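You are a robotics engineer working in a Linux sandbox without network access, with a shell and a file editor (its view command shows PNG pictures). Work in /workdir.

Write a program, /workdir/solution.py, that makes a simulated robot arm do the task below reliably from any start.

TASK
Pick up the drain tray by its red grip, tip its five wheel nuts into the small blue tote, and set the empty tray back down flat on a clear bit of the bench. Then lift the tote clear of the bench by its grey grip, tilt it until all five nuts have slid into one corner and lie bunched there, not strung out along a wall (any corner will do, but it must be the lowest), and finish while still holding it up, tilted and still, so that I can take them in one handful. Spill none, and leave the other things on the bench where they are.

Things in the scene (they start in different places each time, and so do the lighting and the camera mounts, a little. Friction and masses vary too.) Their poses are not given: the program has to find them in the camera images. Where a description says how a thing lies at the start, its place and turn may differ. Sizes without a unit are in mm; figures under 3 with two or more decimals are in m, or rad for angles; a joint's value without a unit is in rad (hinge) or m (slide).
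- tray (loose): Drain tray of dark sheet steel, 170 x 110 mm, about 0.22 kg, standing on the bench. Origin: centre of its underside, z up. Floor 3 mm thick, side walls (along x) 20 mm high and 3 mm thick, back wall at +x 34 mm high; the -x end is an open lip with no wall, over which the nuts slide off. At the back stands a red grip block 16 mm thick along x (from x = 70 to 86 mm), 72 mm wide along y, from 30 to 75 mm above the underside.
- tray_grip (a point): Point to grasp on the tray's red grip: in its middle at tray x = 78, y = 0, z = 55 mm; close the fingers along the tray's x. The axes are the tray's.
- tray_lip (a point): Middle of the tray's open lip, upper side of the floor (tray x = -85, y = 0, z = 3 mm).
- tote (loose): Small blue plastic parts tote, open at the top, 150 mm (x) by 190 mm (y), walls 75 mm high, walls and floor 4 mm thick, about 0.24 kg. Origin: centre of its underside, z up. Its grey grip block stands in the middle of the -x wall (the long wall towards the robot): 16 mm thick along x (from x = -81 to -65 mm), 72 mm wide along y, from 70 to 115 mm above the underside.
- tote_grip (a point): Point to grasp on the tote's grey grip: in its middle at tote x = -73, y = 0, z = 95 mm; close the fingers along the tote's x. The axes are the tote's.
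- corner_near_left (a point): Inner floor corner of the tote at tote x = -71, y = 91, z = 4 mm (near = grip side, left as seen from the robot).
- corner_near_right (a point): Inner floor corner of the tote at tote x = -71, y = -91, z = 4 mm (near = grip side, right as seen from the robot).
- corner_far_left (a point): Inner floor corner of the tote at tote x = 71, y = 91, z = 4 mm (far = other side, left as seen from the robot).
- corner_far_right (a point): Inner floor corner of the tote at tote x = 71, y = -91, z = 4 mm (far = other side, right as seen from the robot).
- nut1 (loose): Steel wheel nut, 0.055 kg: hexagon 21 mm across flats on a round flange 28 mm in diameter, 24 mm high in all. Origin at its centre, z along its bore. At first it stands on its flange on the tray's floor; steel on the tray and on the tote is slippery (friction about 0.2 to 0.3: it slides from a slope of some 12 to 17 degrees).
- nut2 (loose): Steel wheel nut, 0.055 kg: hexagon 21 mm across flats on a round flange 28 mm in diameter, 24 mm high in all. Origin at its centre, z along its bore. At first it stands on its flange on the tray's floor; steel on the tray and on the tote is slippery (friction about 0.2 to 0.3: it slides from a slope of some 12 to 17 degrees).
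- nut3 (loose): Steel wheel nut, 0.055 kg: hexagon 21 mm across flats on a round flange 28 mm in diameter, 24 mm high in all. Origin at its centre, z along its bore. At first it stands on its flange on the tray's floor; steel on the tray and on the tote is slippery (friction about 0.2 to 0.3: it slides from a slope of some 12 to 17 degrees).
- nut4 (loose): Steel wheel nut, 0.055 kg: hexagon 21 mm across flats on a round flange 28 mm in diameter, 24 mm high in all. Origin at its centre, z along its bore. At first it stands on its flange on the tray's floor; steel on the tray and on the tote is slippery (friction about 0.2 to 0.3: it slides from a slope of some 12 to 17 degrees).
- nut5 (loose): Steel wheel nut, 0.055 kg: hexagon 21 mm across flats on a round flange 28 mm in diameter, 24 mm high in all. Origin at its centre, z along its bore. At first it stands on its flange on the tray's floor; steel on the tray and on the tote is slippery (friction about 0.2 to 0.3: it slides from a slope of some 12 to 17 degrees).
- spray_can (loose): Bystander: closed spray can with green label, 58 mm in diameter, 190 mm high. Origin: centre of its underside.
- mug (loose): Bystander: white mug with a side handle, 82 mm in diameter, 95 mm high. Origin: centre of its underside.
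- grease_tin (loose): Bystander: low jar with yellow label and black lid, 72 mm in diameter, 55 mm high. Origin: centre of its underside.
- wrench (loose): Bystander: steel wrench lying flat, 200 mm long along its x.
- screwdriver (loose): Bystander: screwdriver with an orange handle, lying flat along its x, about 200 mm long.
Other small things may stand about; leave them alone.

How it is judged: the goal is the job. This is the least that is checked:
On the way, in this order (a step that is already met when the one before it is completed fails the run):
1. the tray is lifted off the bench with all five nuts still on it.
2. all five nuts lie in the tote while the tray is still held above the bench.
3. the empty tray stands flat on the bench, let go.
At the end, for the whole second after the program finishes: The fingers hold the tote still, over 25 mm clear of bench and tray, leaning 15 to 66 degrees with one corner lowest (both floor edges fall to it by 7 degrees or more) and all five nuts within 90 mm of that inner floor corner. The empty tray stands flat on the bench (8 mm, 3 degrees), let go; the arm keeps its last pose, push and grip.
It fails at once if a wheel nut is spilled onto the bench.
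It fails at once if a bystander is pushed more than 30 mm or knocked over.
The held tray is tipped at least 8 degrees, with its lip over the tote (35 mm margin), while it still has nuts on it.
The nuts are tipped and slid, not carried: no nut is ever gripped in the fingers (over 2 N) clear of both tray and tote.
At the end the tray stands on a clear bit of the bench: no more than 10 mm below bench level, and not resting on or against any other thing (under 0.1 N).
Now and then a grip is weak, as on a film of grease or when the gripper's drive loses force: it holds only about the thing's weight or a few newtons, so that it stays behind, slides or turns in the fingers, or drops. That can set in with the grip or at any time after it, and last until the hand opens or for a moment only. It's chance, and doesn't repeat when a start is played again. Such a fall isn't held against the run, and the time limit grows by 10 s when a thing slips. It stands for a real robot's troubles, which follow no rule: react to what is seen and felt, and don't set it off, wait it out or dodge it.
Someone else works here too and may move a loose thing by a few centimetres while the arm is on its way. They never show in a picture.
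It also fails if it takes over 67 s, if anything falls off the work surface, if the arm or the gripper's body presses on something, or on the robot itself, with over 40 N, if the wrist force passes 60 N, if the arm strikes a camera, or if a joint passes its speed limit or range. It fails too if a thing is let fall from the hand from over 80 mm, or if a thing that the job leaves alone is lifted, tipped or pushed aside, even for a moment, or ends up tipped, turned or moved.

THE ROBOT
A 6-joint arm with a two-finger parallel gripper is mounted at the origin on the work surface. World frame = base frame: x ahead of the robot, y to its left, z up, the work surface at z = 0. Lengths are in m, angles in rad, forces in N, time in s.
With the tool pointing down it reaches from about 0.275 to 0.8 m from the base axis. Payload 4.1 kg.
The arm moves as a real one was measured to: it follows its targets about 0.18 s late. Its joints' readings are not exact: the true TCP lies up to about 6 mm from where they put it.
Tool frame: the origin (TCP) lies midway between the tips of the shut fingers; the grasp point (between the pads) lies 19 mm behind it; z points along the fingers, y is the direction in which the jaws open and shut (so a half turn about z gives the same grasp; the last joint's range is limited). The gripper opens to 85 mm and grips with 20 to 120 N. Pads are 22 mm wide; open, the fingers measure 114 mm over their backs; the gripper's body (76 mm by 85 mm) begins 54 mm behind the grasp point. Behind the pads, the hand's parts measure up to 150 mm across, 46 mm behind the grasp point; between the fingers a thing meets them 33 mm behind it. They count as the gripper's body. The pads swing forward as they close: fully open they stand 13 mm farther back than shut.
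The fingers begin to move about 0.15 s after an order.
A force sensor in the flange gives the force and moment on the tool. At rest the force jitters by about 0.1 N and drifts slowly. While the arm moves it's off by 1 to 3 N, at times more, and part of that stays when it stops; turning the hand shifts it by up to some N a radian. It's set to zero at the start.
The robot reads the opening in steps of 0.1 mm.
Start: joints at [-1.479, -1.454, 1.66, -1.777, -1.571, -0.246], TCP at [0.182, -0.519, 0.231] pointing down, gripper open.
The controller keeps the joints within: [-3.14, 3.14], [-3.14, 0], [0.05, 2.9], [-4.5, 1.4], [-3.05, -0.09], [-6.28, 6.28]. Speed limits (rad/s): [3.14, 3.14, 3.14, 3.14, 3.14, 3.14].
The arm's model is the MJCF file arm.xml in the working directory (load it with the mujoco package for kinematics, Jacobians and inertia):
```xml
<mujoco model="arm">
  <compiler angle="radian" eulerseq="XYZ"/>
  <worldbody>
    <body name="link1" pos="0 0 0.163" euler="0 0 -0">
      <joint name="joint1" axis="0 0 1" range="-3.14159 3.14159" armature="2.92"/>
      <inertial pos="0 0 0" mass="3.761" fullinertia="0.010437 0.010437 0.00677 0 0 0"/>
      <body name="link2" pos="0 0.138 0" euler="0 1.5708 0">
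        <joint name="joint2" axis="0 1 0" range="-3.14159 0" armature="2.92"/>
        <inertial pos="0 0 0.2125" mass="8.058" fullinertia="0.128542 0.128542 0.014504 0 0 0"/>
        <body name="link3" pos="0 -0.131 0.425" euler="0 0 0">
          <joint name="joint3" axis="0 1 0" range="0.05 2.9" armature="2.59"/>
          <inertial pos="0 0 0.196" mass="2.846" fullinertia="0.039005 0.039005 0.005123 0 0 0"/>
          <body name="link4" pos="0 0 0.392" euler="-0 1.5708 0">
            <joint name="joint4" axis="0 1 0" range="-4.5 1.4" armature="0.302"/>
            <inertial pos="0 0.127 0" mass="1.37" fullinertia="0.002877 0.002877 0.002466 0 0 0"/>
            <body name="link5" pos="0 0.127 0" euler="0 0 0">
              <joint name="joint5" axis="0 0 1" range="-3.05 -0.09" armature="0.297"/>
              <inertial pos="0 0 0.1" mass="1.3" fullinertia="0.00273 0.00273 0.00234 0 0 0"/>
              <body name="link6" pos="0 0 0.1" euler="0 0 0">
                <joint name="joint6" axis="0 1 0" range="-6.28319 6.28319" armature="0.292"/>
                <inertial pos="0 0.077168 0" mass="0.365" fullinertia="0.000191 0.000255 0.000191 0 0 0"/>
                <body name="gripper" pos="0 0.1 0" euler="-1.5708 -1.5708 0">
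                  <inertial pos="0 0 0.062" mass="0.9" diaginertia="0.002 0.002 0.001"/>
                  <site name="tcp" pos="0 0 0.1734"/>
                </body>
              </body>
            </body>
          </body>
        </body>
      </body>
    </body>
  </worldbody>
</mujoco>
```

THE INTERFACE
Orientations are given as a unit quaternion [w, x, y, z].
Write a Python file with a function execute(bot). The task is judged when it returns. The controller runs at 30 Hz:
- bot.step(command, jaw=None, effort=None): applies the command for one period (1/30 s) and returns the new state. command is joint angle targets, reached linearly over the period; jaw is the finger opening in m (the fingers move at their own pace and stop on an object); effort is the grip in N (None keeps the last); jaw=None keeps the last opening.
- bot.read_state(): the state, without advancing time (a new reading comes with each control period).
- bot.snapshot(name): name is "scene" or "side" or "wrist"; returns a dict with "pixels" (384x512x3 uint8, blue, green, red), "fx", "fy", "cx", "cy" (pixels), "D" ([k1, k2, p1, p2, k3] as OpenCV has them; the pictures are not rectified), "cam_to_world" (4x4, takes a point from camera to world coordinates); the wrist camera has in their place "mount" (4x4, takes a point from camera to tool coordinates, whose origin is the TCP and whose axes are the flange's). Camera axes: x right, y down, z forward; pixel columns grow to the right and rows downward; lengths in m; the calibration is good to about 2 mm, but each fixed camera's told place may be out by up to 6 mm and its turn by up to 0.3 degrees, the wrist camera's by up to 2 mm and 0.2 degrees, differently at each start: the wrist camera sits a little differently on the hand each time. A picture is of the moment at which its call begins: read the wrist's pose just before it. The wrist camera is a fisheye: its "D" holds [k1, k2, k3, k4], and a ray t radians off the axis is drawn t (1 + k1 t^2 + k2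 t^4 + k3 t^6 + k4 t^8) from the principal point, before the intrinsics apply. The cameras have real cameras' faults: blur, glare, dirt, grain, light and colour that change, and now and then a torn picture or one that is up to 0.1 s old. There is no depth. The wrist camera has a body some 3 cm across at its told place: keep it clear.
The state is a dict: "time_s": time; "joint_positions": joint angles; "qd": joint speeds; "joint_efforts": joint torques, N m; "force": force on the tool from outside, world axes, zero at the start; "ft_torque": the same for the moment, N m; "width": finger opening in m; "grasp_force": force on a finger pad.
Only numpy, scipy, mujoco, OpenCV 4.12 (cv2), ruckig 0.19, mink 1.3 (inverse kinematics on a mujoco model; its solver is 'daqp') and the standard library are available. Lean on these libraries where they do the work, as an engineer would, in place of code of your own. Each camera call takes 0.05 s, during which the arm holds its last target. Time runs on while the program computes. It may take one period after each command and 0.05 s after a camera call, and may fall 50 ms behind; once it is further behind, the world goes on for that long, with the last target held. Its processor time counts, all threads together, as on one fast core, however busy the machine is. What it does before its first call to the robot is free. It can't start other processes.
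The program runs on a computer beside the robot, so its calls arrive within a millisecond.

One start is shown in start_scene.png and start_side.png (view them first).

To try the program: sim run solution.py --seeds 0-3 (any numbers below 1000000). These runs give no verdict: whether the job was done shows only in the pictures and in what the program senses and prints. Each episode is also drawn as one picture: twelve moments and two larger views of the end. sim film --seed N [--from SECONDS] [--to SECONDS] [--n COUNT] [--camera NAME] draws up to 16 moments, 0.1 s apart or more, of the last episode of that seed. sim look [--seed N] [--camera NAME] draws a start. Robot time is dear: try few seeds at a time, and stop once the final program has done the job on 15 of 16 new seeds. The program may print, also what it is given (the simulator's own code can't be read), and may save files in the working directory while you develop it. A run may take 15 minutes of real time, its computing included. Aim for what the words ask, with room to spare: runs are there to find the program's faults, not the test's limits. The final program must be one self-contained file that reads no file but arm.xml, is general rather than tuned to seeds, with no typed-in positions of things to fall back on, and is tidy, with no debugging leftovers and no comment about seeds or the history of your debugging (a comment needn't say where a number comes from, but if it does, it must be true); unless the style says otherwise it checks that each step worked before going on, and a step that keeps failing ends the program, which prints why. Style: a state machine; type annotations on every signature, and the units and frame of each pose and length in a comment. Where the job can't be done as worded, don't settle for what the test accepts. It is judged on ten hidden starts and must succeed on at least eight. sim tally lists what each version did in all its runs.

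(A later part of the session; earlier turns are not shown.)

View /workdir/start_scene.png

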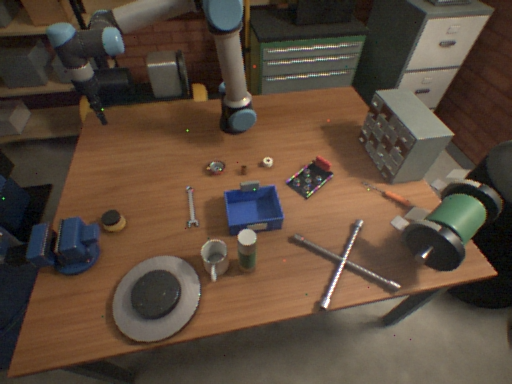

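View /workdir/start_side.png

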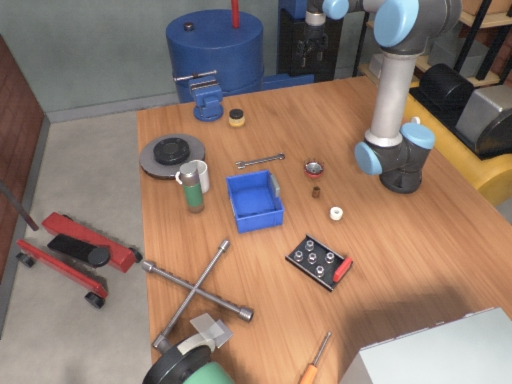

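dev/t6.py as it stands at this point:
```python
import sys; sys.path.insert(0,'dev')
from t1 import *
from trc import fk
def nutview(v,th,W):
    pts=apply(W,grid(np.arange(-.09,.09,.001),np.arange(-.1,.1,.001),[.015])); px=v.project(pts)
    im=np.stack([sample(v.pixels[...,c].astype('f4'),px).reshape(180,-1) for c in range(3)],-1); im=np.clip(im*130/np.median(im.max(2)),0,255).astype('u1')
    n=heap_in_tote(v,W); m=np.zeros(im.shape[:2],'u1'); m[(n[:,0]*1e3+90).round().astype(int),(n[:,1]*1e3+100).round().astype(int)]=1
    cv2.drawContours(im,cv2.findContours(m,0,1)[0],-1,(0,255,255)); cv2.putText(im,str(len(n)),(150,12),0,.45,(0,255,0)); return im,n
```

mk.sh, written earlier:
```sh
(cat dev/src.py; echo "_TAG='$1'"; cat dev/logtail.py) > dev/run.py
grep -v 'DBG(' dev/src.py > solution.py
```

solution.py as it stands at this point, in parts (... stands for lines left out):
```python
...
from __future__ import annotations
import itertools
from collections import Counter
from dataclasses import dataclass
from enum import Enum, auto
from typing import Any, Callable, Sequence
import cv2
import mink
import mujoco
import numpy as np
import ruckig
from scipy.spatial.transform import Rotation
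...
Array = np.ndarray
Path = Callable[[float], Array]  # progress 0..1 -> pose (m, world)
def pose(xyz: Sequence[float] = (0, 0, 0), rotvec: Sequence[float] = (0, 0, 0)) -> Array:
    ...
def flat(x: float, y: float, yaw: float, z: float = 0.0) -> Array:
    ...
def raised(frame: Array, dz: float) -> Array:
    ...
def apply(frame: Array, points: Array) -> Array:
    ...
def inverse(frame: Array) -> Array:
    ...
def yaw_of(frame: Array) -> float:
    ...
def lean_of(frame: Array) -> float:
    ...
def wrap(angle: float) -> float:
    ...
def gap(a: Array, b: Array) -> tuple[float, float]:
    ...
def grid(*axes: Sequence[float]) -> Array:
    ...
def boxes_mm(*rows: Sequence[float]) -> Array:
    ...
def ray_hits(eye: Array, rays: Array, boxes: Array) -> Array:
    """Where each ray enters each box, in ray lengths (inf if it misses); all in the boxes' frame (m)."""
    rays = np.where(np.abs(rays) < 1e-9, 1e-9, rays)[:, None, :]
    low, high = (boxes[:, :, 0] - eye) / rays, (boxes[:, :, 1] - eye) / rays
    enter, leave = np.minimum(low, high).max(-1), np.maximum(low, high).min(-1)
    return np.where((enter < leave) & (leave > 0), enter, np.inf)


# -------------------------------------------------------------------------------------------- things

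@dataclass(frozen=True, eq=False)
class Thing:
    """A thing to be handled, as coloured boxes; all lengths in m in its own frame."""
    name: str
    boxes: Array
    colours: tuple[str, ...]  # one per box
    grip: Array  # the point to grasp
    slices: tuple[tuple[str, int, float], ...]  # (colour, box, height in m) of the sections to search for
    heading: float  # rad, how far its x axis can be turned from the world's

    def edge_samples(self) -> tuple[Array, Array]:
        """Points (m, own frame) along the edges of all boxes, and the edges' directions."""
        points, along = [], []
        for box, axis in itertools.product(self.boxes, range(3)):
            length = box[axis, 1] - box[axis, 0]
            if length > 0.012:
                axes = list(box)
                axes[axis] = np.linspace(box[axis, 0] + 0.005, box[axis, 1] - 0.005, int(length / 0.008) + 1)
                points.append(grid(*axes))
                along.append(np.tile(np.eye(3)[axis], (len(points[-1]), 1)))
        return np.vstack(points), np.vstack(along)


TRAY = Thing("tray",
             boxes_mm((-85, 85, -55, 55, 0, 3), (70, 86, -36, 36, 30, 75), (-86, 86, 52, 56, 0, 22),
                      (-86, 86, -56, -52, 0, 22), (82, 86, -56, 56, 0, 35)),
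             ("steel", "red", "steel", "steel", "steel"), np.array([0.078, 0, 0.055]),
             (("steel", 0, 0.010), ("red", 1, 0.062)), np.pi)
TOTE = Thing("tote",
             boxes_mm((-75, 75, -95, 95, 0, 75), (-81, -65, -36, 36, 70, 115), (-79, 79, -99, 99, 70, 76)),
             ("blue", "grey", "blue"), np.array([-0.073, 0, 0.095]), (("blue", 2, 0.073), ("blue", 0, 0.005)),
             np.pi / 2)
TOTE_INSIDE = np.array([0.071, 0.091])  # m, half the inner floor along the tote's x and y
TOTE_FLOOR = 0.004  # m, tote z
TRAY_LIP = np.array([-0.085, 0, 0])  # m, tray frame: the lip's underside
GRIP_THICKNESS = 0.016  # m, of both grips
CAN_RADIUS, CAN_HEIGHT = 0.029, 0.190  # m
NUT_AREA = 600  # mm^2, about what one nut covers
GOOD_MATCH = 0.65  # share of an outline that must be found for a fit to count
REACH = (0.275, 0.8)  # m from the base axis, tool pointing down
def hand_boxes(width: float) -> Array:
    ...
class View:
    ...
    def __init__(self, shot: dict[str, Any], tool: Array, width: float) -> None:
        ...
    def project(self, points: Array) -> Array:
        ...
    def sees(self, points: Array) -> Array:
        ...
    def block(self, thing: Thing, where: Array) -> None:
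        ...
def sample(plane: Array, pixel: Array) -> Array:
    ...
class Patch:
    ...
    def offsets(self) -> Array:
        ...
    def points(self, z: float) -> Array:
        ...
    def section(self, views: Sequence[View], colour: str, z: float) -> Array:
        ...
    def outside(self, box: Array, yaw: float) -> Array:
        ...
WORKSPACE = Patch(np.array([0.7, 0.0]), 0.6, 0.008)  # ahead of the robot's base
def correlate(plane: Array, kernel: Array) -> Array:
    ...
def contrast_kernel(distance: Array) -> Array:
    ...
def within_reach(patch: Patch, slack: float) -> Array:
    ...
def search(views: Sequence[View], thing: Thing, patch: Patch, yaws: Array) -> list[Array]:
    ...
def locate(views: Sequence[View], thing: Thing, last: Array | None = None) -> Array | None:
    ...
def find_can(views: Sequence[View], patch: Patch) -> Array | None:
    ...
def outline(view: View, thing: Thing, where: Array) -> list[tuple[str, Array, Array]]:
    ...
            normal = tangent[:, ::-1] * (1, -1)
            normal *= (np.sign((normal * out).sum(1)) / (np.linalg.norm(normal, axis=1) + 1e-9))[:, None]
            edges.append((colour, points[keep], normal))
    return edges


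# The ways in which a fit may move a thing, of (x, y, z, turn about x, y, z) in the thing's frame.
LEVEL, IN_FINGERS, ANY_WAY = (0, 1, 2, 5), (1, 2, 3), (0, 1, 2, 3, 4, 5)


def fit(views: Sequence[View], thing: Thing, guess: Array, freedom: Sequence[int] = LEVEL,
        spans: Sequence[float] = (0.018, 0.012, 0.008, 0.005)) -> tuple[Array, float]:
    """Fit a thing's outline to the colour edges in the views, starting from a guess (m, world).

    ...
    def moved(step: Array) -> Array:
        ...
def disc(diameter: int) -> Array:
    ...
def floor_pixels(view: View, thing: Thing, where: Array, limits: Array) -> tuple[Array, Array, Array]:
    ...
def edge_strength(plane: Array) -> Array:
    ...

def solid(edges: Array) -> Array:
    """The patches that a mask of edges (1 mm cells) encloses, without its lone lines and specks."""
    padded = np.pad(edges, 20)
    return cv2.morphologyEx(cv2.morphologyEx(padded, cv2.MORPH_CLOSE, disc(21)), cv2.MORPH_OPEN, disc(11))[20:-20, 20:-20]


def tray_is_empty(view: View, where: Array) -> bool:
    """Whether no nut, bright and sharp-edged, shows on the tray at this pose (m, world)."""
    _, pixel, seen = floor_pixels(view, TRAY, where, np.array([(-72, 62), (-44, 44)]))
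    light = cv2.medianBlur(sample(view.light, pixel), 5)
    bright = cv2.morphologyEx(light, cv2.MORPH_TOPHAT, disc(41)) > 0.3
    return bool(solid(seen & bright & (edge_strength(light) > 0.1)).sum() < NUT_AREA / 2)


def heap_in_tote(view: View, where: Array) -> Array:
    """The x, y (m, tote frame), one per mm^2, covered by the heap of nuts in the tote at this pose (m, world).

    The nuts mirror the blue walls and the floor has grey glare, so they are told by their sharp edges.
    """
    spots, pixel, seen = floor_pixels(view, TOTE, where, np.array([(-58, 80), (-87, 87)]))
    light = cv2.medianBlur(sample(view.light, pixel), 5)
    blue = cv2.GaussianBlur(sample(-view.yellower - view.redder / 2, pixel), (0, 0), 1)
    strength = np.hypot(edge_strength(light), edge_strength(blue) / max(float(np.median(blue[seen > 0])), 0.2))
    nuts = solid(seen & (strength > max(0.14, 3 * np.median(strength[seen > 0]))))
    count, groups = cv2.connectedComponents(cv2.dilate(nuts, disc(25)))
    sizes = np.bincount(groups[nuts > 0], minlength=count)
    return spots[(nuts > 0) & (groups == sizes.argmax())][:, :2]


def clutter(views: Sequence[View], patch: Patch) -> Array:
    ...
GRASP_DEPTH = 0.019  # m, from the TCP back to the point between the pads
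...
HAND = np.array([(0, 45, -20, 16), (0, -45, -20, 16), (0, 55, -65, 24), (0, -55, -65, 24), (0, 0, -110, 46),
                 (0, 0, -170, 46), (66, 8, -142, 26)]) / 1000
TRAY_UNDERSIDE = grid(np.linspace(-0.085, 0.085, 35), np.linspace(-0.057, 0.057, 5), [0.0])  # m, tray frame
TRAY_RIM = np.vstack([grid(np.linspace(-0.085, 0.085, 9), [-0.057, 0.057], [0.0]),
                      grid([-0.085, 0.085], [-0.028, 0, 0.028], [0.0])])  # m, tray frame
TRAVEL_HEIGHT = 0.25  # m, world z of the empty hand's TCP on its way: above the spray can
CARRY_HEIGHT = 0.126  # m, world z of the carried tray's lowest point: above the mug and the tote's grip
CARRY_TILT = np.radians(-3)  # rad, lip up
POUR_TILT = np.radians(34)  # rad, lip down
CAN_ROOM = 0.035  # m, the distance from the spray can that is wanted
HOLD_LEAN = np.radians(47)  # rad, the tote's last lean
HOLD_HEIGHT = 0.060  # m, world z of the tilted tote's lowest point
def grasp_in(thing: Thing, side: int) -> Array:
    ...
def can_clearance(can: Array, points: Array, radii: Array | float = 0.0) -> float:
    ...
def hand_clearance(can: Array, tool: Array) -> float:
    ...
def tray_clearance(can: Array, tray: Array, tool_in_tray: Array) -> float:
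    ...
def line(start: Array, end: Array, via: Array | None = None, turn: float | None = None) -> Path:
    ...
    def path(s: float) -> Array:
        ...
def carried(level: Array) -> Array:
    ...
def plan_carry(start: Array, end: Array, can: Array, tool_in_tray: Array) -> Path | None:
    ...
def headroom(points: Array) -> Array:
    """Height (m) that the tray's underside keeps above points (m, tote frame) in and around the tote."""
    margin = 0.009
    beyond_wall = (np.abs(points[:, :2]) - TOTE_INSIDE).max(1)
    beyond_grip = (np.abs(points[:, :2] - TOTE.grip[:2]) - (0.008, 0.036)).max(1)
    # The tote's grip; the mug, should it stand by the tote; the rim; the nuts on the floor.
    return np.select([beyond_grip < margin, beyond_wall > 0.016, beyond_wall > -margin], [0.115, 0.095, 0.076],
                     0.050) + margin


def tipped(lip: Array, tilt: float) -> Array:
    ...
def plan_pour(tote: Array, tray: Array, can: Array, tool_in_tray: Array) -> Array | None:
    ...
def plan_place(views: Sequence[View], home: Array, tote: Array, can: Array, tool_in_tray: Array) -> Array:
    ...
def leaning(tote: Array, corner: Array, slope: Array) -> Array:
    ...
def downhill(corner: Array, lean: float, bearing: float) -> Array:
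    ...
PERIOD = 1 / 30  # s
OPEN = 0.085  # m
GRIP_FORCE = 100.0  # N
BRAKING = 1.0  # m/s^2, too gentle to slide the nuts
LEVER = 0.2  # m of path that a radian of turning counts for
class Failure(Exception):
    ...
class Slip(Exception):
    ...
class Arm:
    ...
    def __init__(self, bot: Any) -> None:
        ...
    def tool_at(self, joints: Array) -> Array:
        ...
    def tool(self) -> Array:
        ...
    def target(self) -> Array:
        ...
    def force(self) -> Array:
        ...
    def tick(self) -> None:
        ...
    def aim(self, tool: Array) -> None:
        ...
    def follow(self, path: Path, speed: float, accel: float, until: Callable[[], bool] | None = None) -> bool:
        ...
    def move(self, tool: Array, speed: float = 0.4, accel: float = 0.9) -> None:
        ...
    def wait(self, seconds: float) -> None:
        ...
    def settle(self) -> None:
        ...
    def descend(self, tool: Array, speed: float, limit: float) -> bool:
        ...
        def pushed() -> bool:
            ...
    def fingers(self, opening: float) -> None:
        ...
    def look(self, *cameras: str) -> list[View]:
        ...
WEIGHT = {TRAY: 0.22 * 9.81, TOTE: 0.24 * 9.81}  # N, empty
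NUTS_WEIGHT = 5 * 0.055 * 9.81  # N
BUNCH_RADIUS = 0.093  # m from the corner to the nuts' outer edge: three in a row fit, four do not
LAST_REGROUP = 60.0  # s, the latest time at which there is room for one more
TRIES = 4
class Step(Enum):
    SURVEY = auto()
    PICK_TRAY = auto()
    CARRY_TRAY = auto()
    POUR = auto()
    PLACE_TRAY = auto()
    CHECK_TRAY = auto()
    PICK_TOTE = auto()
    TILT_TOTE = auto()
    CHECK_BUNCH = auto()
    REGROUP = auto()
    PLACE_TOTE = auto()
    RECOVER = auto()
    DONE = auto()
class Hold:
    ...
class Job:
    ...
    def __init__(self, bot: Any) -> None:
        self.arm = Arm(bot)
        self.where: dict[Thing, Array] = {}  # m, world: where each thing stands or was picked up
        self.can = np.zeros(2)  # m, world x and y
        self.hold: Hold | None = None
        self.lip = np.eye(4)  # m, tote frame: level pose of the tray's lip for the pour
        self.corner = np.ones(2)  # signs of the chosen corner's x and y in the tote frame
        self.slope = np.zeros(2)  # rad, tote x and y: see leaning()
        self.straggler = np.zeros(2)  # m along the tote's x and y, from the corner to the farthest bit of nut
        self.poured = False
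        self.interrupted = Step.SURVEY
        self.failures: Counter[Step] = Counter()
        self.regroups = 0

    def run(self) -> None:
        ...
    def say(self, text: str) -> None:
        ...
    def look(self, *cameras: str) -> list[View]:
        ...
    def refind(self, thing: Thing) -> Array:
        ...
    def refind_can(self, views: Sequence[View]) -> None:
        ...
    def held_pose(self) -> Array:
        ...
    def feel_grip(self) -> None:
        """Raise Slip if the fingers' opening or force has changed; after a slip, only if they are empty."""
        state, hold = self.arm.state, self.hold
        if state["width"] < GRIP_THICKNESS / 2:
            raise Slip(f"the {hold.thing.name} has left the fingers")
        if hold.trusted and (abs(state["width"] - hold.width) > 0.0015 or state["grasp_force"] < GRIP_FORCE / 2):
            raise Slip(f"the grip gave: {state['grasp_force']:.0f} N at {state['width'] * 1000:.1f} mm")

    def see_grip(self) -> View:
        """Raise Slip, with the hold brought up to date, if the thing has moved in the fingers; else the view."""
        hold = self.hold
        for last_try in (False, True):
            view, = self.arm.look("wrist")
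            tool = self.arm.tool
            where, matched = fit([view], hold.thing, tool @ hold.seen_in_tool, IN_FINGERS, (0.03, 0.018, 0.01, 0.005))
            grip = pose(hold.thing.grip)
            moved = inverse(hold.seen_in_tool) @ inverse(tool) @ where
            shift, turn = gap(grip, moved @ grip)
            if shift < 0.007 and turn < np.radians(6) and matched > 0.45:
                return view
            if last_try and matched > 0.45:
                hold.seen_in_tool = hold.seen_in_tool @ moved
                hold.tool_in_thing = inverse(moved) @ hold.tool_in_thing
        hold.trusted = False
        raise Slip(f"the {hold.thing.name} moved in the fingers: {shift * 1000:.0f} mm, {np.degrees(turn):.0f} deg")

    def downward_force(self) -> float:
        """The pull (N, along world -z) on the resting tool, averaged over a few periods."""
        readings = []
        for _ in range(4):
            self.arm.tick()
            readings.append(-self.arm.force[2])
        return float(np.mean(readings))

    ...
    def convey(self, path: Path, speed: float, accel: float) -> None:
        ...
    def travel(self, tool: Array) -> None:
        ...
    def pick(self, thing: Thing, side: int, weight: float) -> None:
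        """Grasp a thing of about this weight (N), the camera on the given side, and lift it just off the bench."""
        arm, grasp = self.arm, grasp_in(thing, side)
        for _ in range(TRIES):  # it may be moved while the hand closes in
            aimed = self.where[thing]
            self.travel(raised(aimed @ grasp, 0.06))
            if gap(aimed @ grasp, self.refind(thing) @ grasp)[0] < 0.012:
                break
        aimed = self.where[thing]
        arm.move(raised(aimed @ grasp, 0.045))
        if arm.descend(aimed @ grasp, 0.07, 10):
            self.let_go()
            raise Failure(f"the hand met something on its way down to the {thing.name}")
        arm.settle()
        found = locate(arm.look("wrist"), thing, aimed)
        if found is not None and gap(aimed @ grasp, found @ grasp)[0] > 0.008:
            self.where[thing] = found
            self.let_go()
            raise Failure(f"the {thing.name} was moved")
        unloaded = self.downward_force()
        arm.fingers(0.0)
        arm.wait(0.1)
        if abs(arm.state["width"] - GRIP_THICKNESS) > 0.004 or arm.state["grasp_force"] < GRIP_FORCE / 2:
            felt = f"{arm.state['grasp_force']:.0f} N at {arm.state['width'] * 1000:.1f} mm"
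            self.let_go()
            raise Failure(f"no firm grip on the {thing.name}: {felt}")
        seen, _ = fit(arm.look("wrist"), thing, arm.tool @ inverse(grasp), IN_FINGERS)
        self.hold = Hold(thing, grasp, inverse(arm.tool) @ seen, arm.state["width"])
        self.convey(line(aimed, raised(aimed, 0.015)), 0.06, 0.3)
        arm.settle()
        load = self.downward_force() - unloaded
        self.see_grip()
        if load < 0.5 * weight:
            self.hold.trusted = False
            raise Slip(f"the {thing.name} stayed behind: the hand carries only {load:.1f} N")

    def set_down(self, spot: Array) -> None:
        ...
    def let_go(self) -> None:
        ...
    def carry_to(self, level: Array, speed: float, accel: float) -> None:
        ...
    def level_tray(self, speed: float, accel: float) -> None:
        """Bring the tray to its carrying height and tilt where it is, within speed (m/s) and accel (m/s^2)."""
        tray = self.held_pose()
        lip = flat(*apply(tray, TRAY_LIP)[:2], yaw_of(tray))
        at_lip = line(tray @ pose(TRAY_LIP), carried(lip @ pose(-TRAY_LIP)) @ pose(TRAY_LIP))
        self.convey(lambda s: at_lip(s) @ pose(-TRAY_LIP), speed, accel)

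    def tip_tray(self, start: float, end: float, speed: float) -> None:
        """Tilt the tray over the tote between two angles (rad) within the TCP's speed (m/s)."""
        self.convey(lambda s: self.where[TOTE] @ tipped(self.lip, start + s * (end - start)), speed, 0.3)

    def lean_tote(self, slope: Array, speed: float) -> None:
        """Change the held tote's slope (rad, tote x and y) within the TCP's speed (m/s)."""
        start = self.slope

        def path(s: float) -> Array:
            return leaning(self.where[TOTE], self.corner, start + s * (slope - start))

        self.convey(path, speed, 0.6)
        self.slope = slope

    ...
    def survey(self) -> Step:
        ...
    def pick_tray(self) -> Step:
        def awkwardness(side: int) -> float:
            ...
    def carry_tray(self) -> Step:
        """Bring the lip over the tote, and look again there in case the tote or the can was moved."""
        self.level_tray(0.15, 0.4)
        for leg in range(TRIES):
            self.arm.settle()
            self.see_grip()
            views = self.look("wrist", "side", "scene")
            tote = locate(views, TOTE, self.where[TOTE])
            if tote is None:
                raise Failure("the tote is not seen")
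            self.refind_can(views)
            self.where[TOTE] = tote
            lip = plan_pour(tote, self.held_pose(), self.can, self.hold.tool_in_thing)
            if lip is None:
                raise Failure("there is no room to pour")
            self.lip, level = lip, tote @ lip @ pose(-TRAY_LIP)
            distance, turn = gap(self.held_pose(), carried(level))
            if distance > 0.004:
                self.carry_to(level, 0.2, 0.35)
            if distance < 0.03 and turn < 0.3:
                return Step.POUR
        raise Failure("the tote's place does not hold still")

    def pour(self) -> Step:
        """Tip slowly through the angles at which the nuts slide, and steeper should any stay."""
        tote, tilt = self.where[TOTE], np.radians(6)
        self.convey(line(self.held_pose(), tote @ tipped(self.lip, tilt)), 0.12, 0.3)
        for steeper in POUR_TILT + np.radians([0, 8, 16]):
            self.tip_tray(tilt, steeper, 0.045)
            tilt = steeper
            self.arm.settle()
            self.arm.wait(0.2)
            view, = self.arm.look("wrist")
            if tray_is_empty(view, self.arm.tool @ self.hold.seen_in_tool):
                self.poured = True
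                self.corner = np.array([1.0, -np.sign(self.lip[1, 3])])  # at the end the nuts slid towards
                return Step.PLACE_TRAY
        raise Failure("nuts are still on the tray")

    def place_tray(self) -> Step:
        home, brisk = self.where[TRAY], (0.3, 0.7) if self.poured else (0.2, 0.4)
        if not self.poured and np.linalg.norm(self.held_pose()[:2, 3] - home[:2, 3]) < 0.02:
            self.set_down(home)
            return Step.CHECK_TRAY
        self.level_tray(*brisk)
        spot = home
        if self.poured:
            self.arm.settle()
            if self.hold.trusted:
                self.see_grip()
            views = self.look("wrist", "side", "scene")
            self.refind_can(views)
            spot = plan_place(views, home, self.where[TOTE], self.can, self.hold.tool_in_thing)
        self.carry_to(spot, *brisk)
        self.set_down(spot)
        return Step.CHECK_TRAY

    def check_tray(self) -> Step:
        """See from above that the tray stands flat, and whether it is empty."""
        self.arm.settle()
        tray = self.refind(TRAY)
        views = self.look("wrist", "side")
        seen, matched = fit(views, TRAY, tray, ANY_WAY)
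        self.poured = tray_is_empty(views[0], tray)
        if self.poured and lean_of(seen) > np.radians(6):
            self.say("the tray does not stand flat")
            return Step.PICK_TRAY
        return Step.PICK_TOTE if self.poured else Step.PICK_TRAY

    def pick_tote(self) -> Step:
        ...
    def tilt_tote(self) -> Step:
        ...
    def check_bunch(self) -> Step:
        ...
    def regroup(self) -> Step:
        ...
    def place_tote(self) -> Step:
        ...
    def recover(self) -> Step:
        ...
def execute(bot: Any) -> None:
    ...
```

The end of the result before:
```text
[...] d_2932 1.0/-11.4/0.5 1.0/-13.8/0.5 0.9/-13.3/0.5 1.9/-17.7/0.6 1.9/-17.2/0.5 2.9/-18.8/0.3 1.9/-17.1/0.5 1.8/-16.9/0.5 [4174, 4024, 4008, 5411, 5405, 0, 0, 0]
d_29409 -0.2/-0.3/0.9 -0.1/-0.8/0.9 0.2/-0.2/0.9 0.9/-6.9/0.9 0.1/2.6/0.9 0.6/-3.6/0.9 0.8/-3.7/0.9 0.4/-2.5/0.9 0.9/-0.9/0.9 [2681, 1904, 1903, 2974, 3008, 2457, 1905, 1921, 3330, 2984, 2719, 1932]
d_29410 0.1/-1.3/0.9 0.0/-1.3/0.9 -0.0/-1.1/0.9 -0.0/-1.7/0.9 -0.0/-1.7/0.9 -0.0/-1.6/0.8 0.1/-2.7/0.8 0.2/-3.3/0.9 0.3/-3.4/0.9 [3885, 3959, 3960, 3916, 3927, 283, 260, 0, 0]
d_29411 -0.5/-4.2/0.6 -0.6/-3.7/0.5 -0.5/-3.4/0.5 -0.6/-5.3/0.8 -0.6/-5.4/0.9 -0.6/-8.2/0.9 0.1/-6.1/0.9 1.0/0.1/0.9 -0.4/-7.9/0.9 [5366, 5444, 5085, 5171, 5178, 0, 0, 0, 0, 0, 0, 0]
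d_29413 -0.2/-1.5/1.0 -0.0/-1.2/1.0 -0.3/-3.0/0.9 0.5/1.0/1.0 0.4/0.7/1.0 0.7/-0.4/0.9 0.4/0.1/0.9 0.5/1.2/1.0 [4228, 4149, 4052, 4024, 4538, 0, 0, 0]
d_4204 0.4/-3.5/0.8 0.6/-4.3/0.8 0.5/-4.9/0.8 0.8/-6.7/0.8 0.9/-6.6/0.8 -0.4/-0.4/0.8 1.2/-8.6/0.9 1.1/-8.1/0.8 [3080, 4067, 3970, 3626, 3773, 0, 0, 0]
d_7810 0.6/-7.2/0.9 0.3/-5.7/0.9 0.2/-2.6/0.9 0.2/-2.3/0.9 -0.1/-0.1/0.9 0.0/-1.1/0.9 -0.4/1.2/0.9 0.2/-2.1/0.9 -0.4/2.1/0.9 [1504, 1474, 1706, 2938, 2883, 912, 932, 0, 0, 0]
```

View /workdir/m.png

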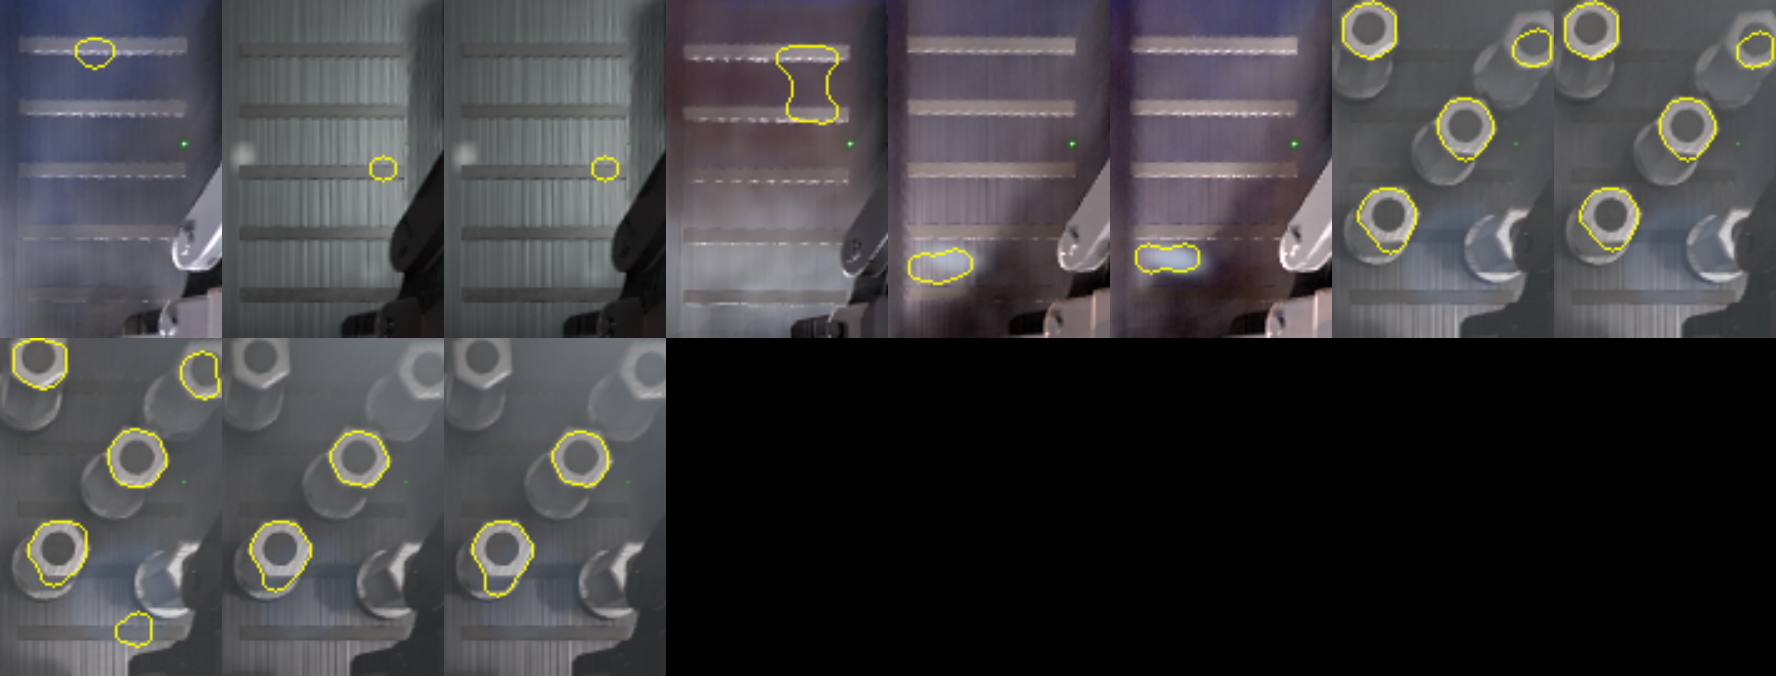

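```bash
cd /workdir; cat > dev/t13.py <<'E'
import sys; sys.path.insert(0,'dev')
from t6 import *
def isred(v): return (v.colour['red'][200:260,215:250]>.4).mean()>.15
def corner(v,W):
    _,px,seen=floor_pixels(v,TRAY,W,np.array([(-76,62),(-46,46)])); L=cv2.GaussianBlur(cv2.medianBlur(sample(v.light,px),5),(0,0),1)
    gx,gy=[cv2.Sobel(L,-1,*d)/8*seen for d in((1,0),(0,1))]; a,b,c=[cv2.blur(p,(23,23)) for p in(gx*gx,gx*gy,gy*gy)]
    lam=np.sqrt(np.maximum((a+c)/2-np.hypot((a-c)/2,b),0)); return int(lam.max()*1000)
for f in sorted(glob.glob('data/[a-z]_*')):
    st,sh=pickle.load(open(f,'rb')); ref=None; o=[]; e=[]; e2=[]
    home=locate([View(x,np.eye(4),.08) for x in sh[:2]],TRAY)
    for k,x in enumerate(sh):
        if x['name']!='wrist': continue
        T=fk(x['st']['joint_positions']); v=View(x,T,x['st']['width'])
        if x['st']['width']>.02:
            ref=None
            if np.linalg.norm(T[:2,3]-apply(home,TRAY.grip)[:2])<.05 and T[2,3]>.085:
                W=locate([v],TRAY,home); e2.append(None if W is None else corner(v,W))
            continue
        if not isred(v): continue
        if ref is None:
            sd=1 if f[5:12]=='d_29411' else -1; G=inverse(grasp_in(TRAY,sd))
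            A=fit([v],TRAY,T@G,(2,))[0]; ref=inverse(T)@A; o.append(f'[{(inverse(T@G)@A)[2,3]*1e3:.0f}]'); continue
        A,m=fit([v],TRAY,T@ref,(2,)); d=(inverse(T@ref)@A)[:3,3]*1e3; o.append(f'{d[2]:.0f}/{m:.1f}')
        e.append(corner(v,T@G))
    print(f[5:-4],' '.join(o[:11]),'\n        ',e[:14],e2)
E
python dev/t13.py
```

```text
a_9375 [3] -0/0.4 2/0.4 1/0.5 1/0.5 1/0.5 4/0.4 
         [68, 79, 80, 80, 19, 13] [82, 77, 12]
a_9376 [3] -0/0.7 -1/0.5 0/0.7 0/0.7 1/0.6 1/0.7 
         [76, 82, 79, 80, 11, 17] [92, 75, 30]
b_13152 [3] -0/0.9 -1/0.9 -1/0.9 2/0.7 2/0.7 2/0.7 2/0.8 2/0.8 
         [69, 72, 72, 85, 85, 5, 12, 13] [58, 9, 9]
b_13153 [4] -1/0.9 -1/0.9 -1/0.9 -1/0.9 -1/0.9 -3/0.9 -0/0.9 -0/0.9 
         [90, 93, 93, 91, 91, 23, 42, 42] [87, 22, 22]
b_13154 [1] -0/0.8 -1/0.8 -1/0.9 1/0.8 1/0.8 0/0.9 4/0.7 3/0.7 
         [97, 102, 102, 88, 87, 43, 27, 27] [90, 21, 22]
b_13156 [2] [2] -0/0.8 -0/0.8 -0/0.8 1/0.7 1/0.7 -3/0.8 2/0.8 2/0.8 
         [89, 89, 89, 99, 100, 32, 18, 18] [84, 84, 84, 93, 21, 19]
c_22184 [-1] -0/0.8 -1/0.8 -1/0.8 1/0.8 1/0.8 -1/0.8 -6/0.8 2/0.8 2/0.8 
         [78, 80, 81, 81, 81, 35, 24, 22, 22] [79, 23, 23]
c_22186  
         [] []
c_22187 [1] -0/0.8 -1/0.8 -1/0.8 0/0.7 0/0.7 2/0.3 1/0.7 1/0.7 
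         [77, 79, 79, 88, 89, 13, 13, 13] [62, 11, 12]
c_22189 [2] -0/0.9 -1/0.9 -1/0.9 -2/0.8 -2/0.8 -2/0.9 -0/0.8 -0/0.8 
         [84, 85, 85, 81, 81, 17, 15, 16] [86, 13, 13]
d_2870 [5] -0/0.9 -0/0.7 -0/0.7 0/0.9 0/0.9 [5] -0/0.9 0/0.7 -0/0.7 0/0.9 
         [83, 81, 81, 77, 77, 83, 82, 81, 78, 78, 83, 81, 81, 79] [78, 74, 74, 76, 75, 75, 76, 75, 75, 77]
d_2932 [1] -0/0.9 -1/0.9 -1/0.9 -0/0.7 -0/0.7 -2/0.4 1/0.7 1/0.7 
         [107, 107, 106, 95, 96, 37, 36, 36] [98, 21, 20]
d_29409 [3] -1/0.9 21/0.6 21/0.6 -1/0.9 -1/0.9 [3] -1/0.9 20/0.6 20/0.6 -1/0.9 
         [91, 70, 70, 92, 91, 91, 73, 73, 93, 92, 91, 73, 73, 90] [82, 84, 84, 86, 84, 84, 86, 84, 84, 87, 8, 9]
d_29410 [3] -0/0.9 -0/0.9 -0/0.9 -0/0.8 -0/0.8 1/0.7 -0/0.6 1/0.8 1/0.8 
         [88, 87, 87, 86, 86, 32, 33, 13, 13] [87, 14, 14]
d_29411 [3] -1/0.9 -0/0.8 -0/0.8 -1/0.9 -1/0.9 -3/0.9 -4/0.9 -4/0.8 -3/0.9 -5/0.8 
         [99, 101, 100, 93, 93, 35, 38, 41, 39, 37, 41, 35, 37, 40] [92]
d_29413 [-5] 0/0.3 -2/0.3 -1/0.3 0/0.3 0/0.3 -2/0.3 0/0.3 0/0.3 
         [26, 38, 57, 9, 9, 55, 10, 10] [104, 25, 25]
d_4204 [2] -1/0.9 -1/0.7 -1/0.7 -0/0.7 -0/0.7 -1/0.8 0/0.7 0/0.7 
         [83, 90, 90, 94, 94, 38, 22, 23] [86, 8, 7]
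d_7810 [3] -4/0.6 -4/0.7 [3] -1/0.7 -1/0.9 -1/0.9 -7/0.6 -7/0.6 2/0.7 -8/0.6 
         [75, 75, 75, 83, 83, 76, 76, 10, 10, 10] [79, 73, 73, 74, 19, 19]
```

```bash
cd /workdir; python - <<'E'
s=open('dev/src.py').read()
def rep(a,b):
    global s
    assert s.count(a)>=1,a
    s=s.replace(a,b)
def between(a,b,new):
    global s
    i=s.index(a); j=s.index(b,i); s=s[:i]+new+s[j:]
rep('''from the world's
''','''from the world's
    play: tuple[int, ...]  # the ways it can slip in the fingers, of (x, y, z, turn about x, y, z)
    slack: float  # m, the least slip that the wrist camera tells for sure
''')
between('TRAY = Thing(','TOTE_INSIDE','''TRAY = Thing(name="tray",
             boxes=boxes_mm((-85, 85, -55, 55, 0, 3), (70, 86, -36, 36, 30, 75), (-86, 86, 52, 56, 0, 22),
                            (-86, 86, -56, -52, 0, 22), (82, 86, -56, 56, 0, 35)),  # floor, grip, three walls
             colours=("steel", "red", "steel", "steel", "steel"), grip=np.array([0.078, 0, 0.055]),
             slices=(("steel", 0, 0.010), ("red", 1, 0.062)), heading=np.pi, play=(2,), slack=0.010)
TOTE = Thing(name="tote",
             boxes=boxes_mm((-75, 75, -95, 95, 0, 75), (-81, -65, -36, 36, 70, 115),
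                            (-79, 79, -99, 99, 70, 76)),  # body, grip, rim
             colours=("blue", "grey", "blue"), grip=np.array([-0.073, 0, 0.095]),
             slices=(("blue", 2, 0.073), ("blue", 0, 0.005)), heading=np.pi / 2, play=(1, 2, 3), slack=0.006)
''')
rep("LEVEL, IN_FINGERS, ANY_WAY = (0, 1, 2, 5), (1, 2, 3), (0, 1, 2, 3, 4, 5)","LEVEL, ANY_WAY = (0, 1, 2, 5), (0, 1, 2, 3, 4, 5)")
between('def tray_is_empty','def heap_in_tote','''def tray_is_empty(view: View, where: Array) -> bool:
    """Whether no nut shows on the tray at this pose (m, world): bright, with edges that run every way."""
    _, pixel, seen = floor_pixels(view, TRAY, where, np.array([(-76, 62), (-46, 46)]))
    light = cv2.medianBlur(sample(view.light, pixel), 5)
    bright = cv2.morphologyEx(light, cv2.MORPH_TOPHAT, disc(41)) > 0.3
    area = solid(seen & bright & (edge_strength(light) > 0.1)).sum()
    gx, gy = np.gradient(cv2.GaussianBlur(light, (0, 0), 1)) * seen[None]
    xx, xy, yy = (cv2.blur(product, (23, 23)) for product in (gx * gx, gx * gy, gy * gy))
    weaker_way = (xx + yy) / 2 - np.hypot((xx - yy) / 2, xy)  # low on the floor's ribs, which all run one way
    return bool(area < NUT_AREA / 2 or weaker_way.max() < 0.048 ** 2)


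''')
between('    def see_grip(','    def downward_force','''    def see_grip(self) -> tuple[View, Array]:
        """Look at the held thing: the view, and its pose (m, world) there.

        If two pictures in a row show that it has moved in the fingers, the hold is brought up to date, and Slip
        is raised unless it had slipped before.
        """
        hold, thing = self.hold, self.hold.thing
        grip = pose(thing.grip)
        rolls = (0, 0.3, -0.3, 0.6, -0.6) if 3 in thing.play else (0,)
        for _ in range(2):
            view, = self.arm.look("wrist")
            expected = self.arm.tool @ hold.seen_in_tool
            guesses = [expected @ grip @ pose((0, 0, -slide), (roll, 0, 0)) @ inverse(grip)
                       for roll, slide in grid(rolls, (0, 0.02))]
            where, matched = best_fit([view], thing, guesses, thing.play, 0.7 * hold.matched)
            moved = inverse(expected @ grip) @ where @ grip
            moved[2, 3] = min(moved[2, 3], 0)  # what lies behind it can make it look nearer; it cannot slide up
            shift, turn = gap(np.eye(4), moved)
            DBG(self, 'see_grip', round(shift*1e3,1), round(np.degrees(turn),1), round(matched,2))
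            if shift < thing.slack and turn < np.radians(4):
                return view, expected @ grip @ moved @ inverse(grip)
        moved = grip @ moved @ inverse(grip)
        hold.seen_in_tool, hold.tool_in_thing = hold.seen_in_tool @ moved, inverse(moved) @ hold.tool_in_thing
        if hold.trusted:
            raise Slip(f"the {thing.name} moved in the fingers: {shift * 1000:.0f} mm, {np.degrees(turn):.0f} deg")
        return view, where

    def tote_was_moved(self) -> bool:
        """Whether the tote, under the held tray, is seen away from its known place."""
        known = self.where[TOTE]
        for _ in range(2):
            found = locate(self.look("wrist", "scene"), TOTE, known)
            DBG(self,'tote_moved',None if found is None else round(gap(known, found)[0]*1e3,1))
            if found is None or gap(known, found)[0] < 0.012:
                return False
            self.arm.settle()
        return True

''')
rep("arm.tool @ inverse(grasp), IN_FINGERS)","arm.tool @ inverse(grasp), thing.play)")
rep("self.see_grip(0.004, 0.05)","self.see_grip()"); rep("self.see_grip(0.005, 0.06)","self.see_grip()")
rep("raised(where, 0.015)), 0.06, 0.3)","raised(where, 0.018)), 0.06, 0.3)")
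rep('''        self.lower_to(spot, 0.008 if hold.trusted else 0.014)
        arm.watch = None
        arm.descend(raised(spot, -0.004) @ hold.tool_in_thing, 0.015 if hold.trusted else 0.022, 2.5)
''','''        doubt = 0.010 if hold.trusted else 0.016  # m, in the thing's height
        self.lower_to(spot, doubt)
        arm.watch = None
        arm.descend(raised(spot, -0.4 * doubt) @ hold.tool_in_thing, 0.018, 2.5)
''')
between('    def pour(self','    def place_tray','''    def pour(self) -> Step:
        """Tip in stages, watching the tote and the grip, and steeper at the end should any nut stay."""
        stages = np.radians([6, 12, 19, 34, 42, 50])
        self.convey(line(self.held_pose(), self.where[TOTE] @ tipped(self.lip, stages[0])), 0.12, 0.3)
        for tilt, steeper in itertools.pairwise(stages):
            if tilt < POUR_TILT:
                if self.tote_was_moved():
                    self.complain(Step.POUR, "the tote was moved")
                    return Step.CARRY_TRAY
                self.see_grip()
            self.corner = np.array([1.0, -np.sign(self.lip[1, 3])])  # far side, at the end the nuts slide towards
            self.convey(lambda s: self.where[TOTE] @ tipped(self.lip, tilt + s * (steeper - tilt)), 0.05, 0.3)
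            if steeper >= POUR_TILT:
                self.arm.settle()
                self.arm.wait(0.2)
                view, = self.arm.look("wrist")
                if tray_is_empty(view, self.held_pose()):
                    break
        else:
            self.complain(Step.POUR, "something still shows on the tray; it will be looked at on the bench")
        self.poured = True
        return Step.PLACE_TRAY

''')
between('    def tip_tray','    def lean_tote','')
rep("self.corner = np.ones(2)  # signs of the chosen corner's x and y in the tote frame","self.corner: Array | None = None  # signs of the chosen corner's x and y (tote frame), once tipping began")
rep("self.poured = tray_is_empty(views[0], tray)","self.poured = self.corner is not None and tray_is_empty(views[0], tray)")
open('dev/src.py','w').write(s)
for f in ('t7','t8'):
    t=open(f'dev/{f}.py').read().replace('IN_FINGERS','TOTE.play'); open(f'dev/{f}.py','w').write(t)
E
cat > dev/sum.sh <<'E'
grep -v "see_grip\|drawn\|load\|touch\|tote_moved\|creep\| lip \| home \|   tray (" out.txt; echo grip; grep see_grip out.txt | awk '{print $(NF-2),$(NF-1),$NF}' | sort -n | tail -5 | xargs; echo moved; grep tote_moved out.txt | awk '{print $NF}' | sort -n | xargs
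E
sh dev/mk.sh e; sim run dev/run.py --seeds 14,20,23,27 > out.txt; sh dev/sum.sh
```

```text
seed 14: ran (39.2 s, 0.32 s of it while the program computed)
  peaks (forces smoothed over 0.04 s; joint_speed as a share of its limit): {'wrist_N': 22.08, 'joint_speed': 0.55}
  printed:
    [34.6 s] the nuts are strung out to 101 mm from the corner
    [37.9 s] done: the nuts lie within 87 mm of the low corner
    log data/e_16006.pkl
seed 20: ran (38.19 s, 0.38 s of it while the program computed)
  peaks (forces smoothed over 0.04 s; joint_speed as a share of its limit): {'wrist_N': 20.49, 'joint_speed': 0.76}; upsets: ['tote was moved 26 mm at 11.8 s']
  printed:
    [36.8 s] done: the nuts lie within 92 mm of the low corner
    log data/e_16008.pkl
seed 23: stopped at 67.00 s: out of time (67.0 s, 0.36 s of it while the program computed)
  peaks (forces smoothed over 0.04 s; joint_speed as a share of its limit): {'wrist_N': 15.7, 'joint_speed': 0.52}; upsets: ['tote was moved 27 mm at 1.8 s']
  printed:
    [33.7 s] CHECK_BUNCH: the tote moved in the fingers: 8 mm, 2 deg
    [47.0 s] CHECK_BUNCH: the tote moved in the fingers: 8 mm, 3 deg
    [60.2 s] CHECK_BUNCH: the tote moved in the fingers: 8 mm, 2 deg
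    log data/e_16009.pkl
seed 27: ran (63.26 s, 0.44 s of it while the program computed)
  peaks (forces smoothed over 0.04 s; joint_speed as a share of its limit): {'wrist_N': 20.68, 'joint_speed': 0.52}; upsets: ['tote was moved 32 mm at 10.7 s']
  printed:
    [35.4 s] the nuts are strung out to 97 mm from the corner
    [38.7 s] the nuts are strung out to 131 mm from the corner
    [41.9 s] the nuts are strung out to 96 mm from the corner
    [45.4 s] the nuts are strung out to 95 mm from the corner
    [48.7 s] the nuts are strung out to 95 mm from the corner
    [51.9 s] the nuts are strung out to 95 mm from the corner
    [55.4 s] the nuts are strung out to 96 mm from the corner
    [58.7 s] the nuts are strung out to 97 mm from the corner
    [61.9 s] the nuts are strung out to 132 mm from the corner
    [61.9 s] giving up: no time is left to bunch them
    log data/e_16011.pkl
4 run
grip
7.500 2.400 0.950 7.600 2.400 0.950 7.700 2.600 0.960 7.700 2.700 0.930 7.800 2.800 0.950
moved
0.200 0.300 0.400 0.600 0.700 0.700 0.800 0.800 1.000 1.000 1.100 2.000
```

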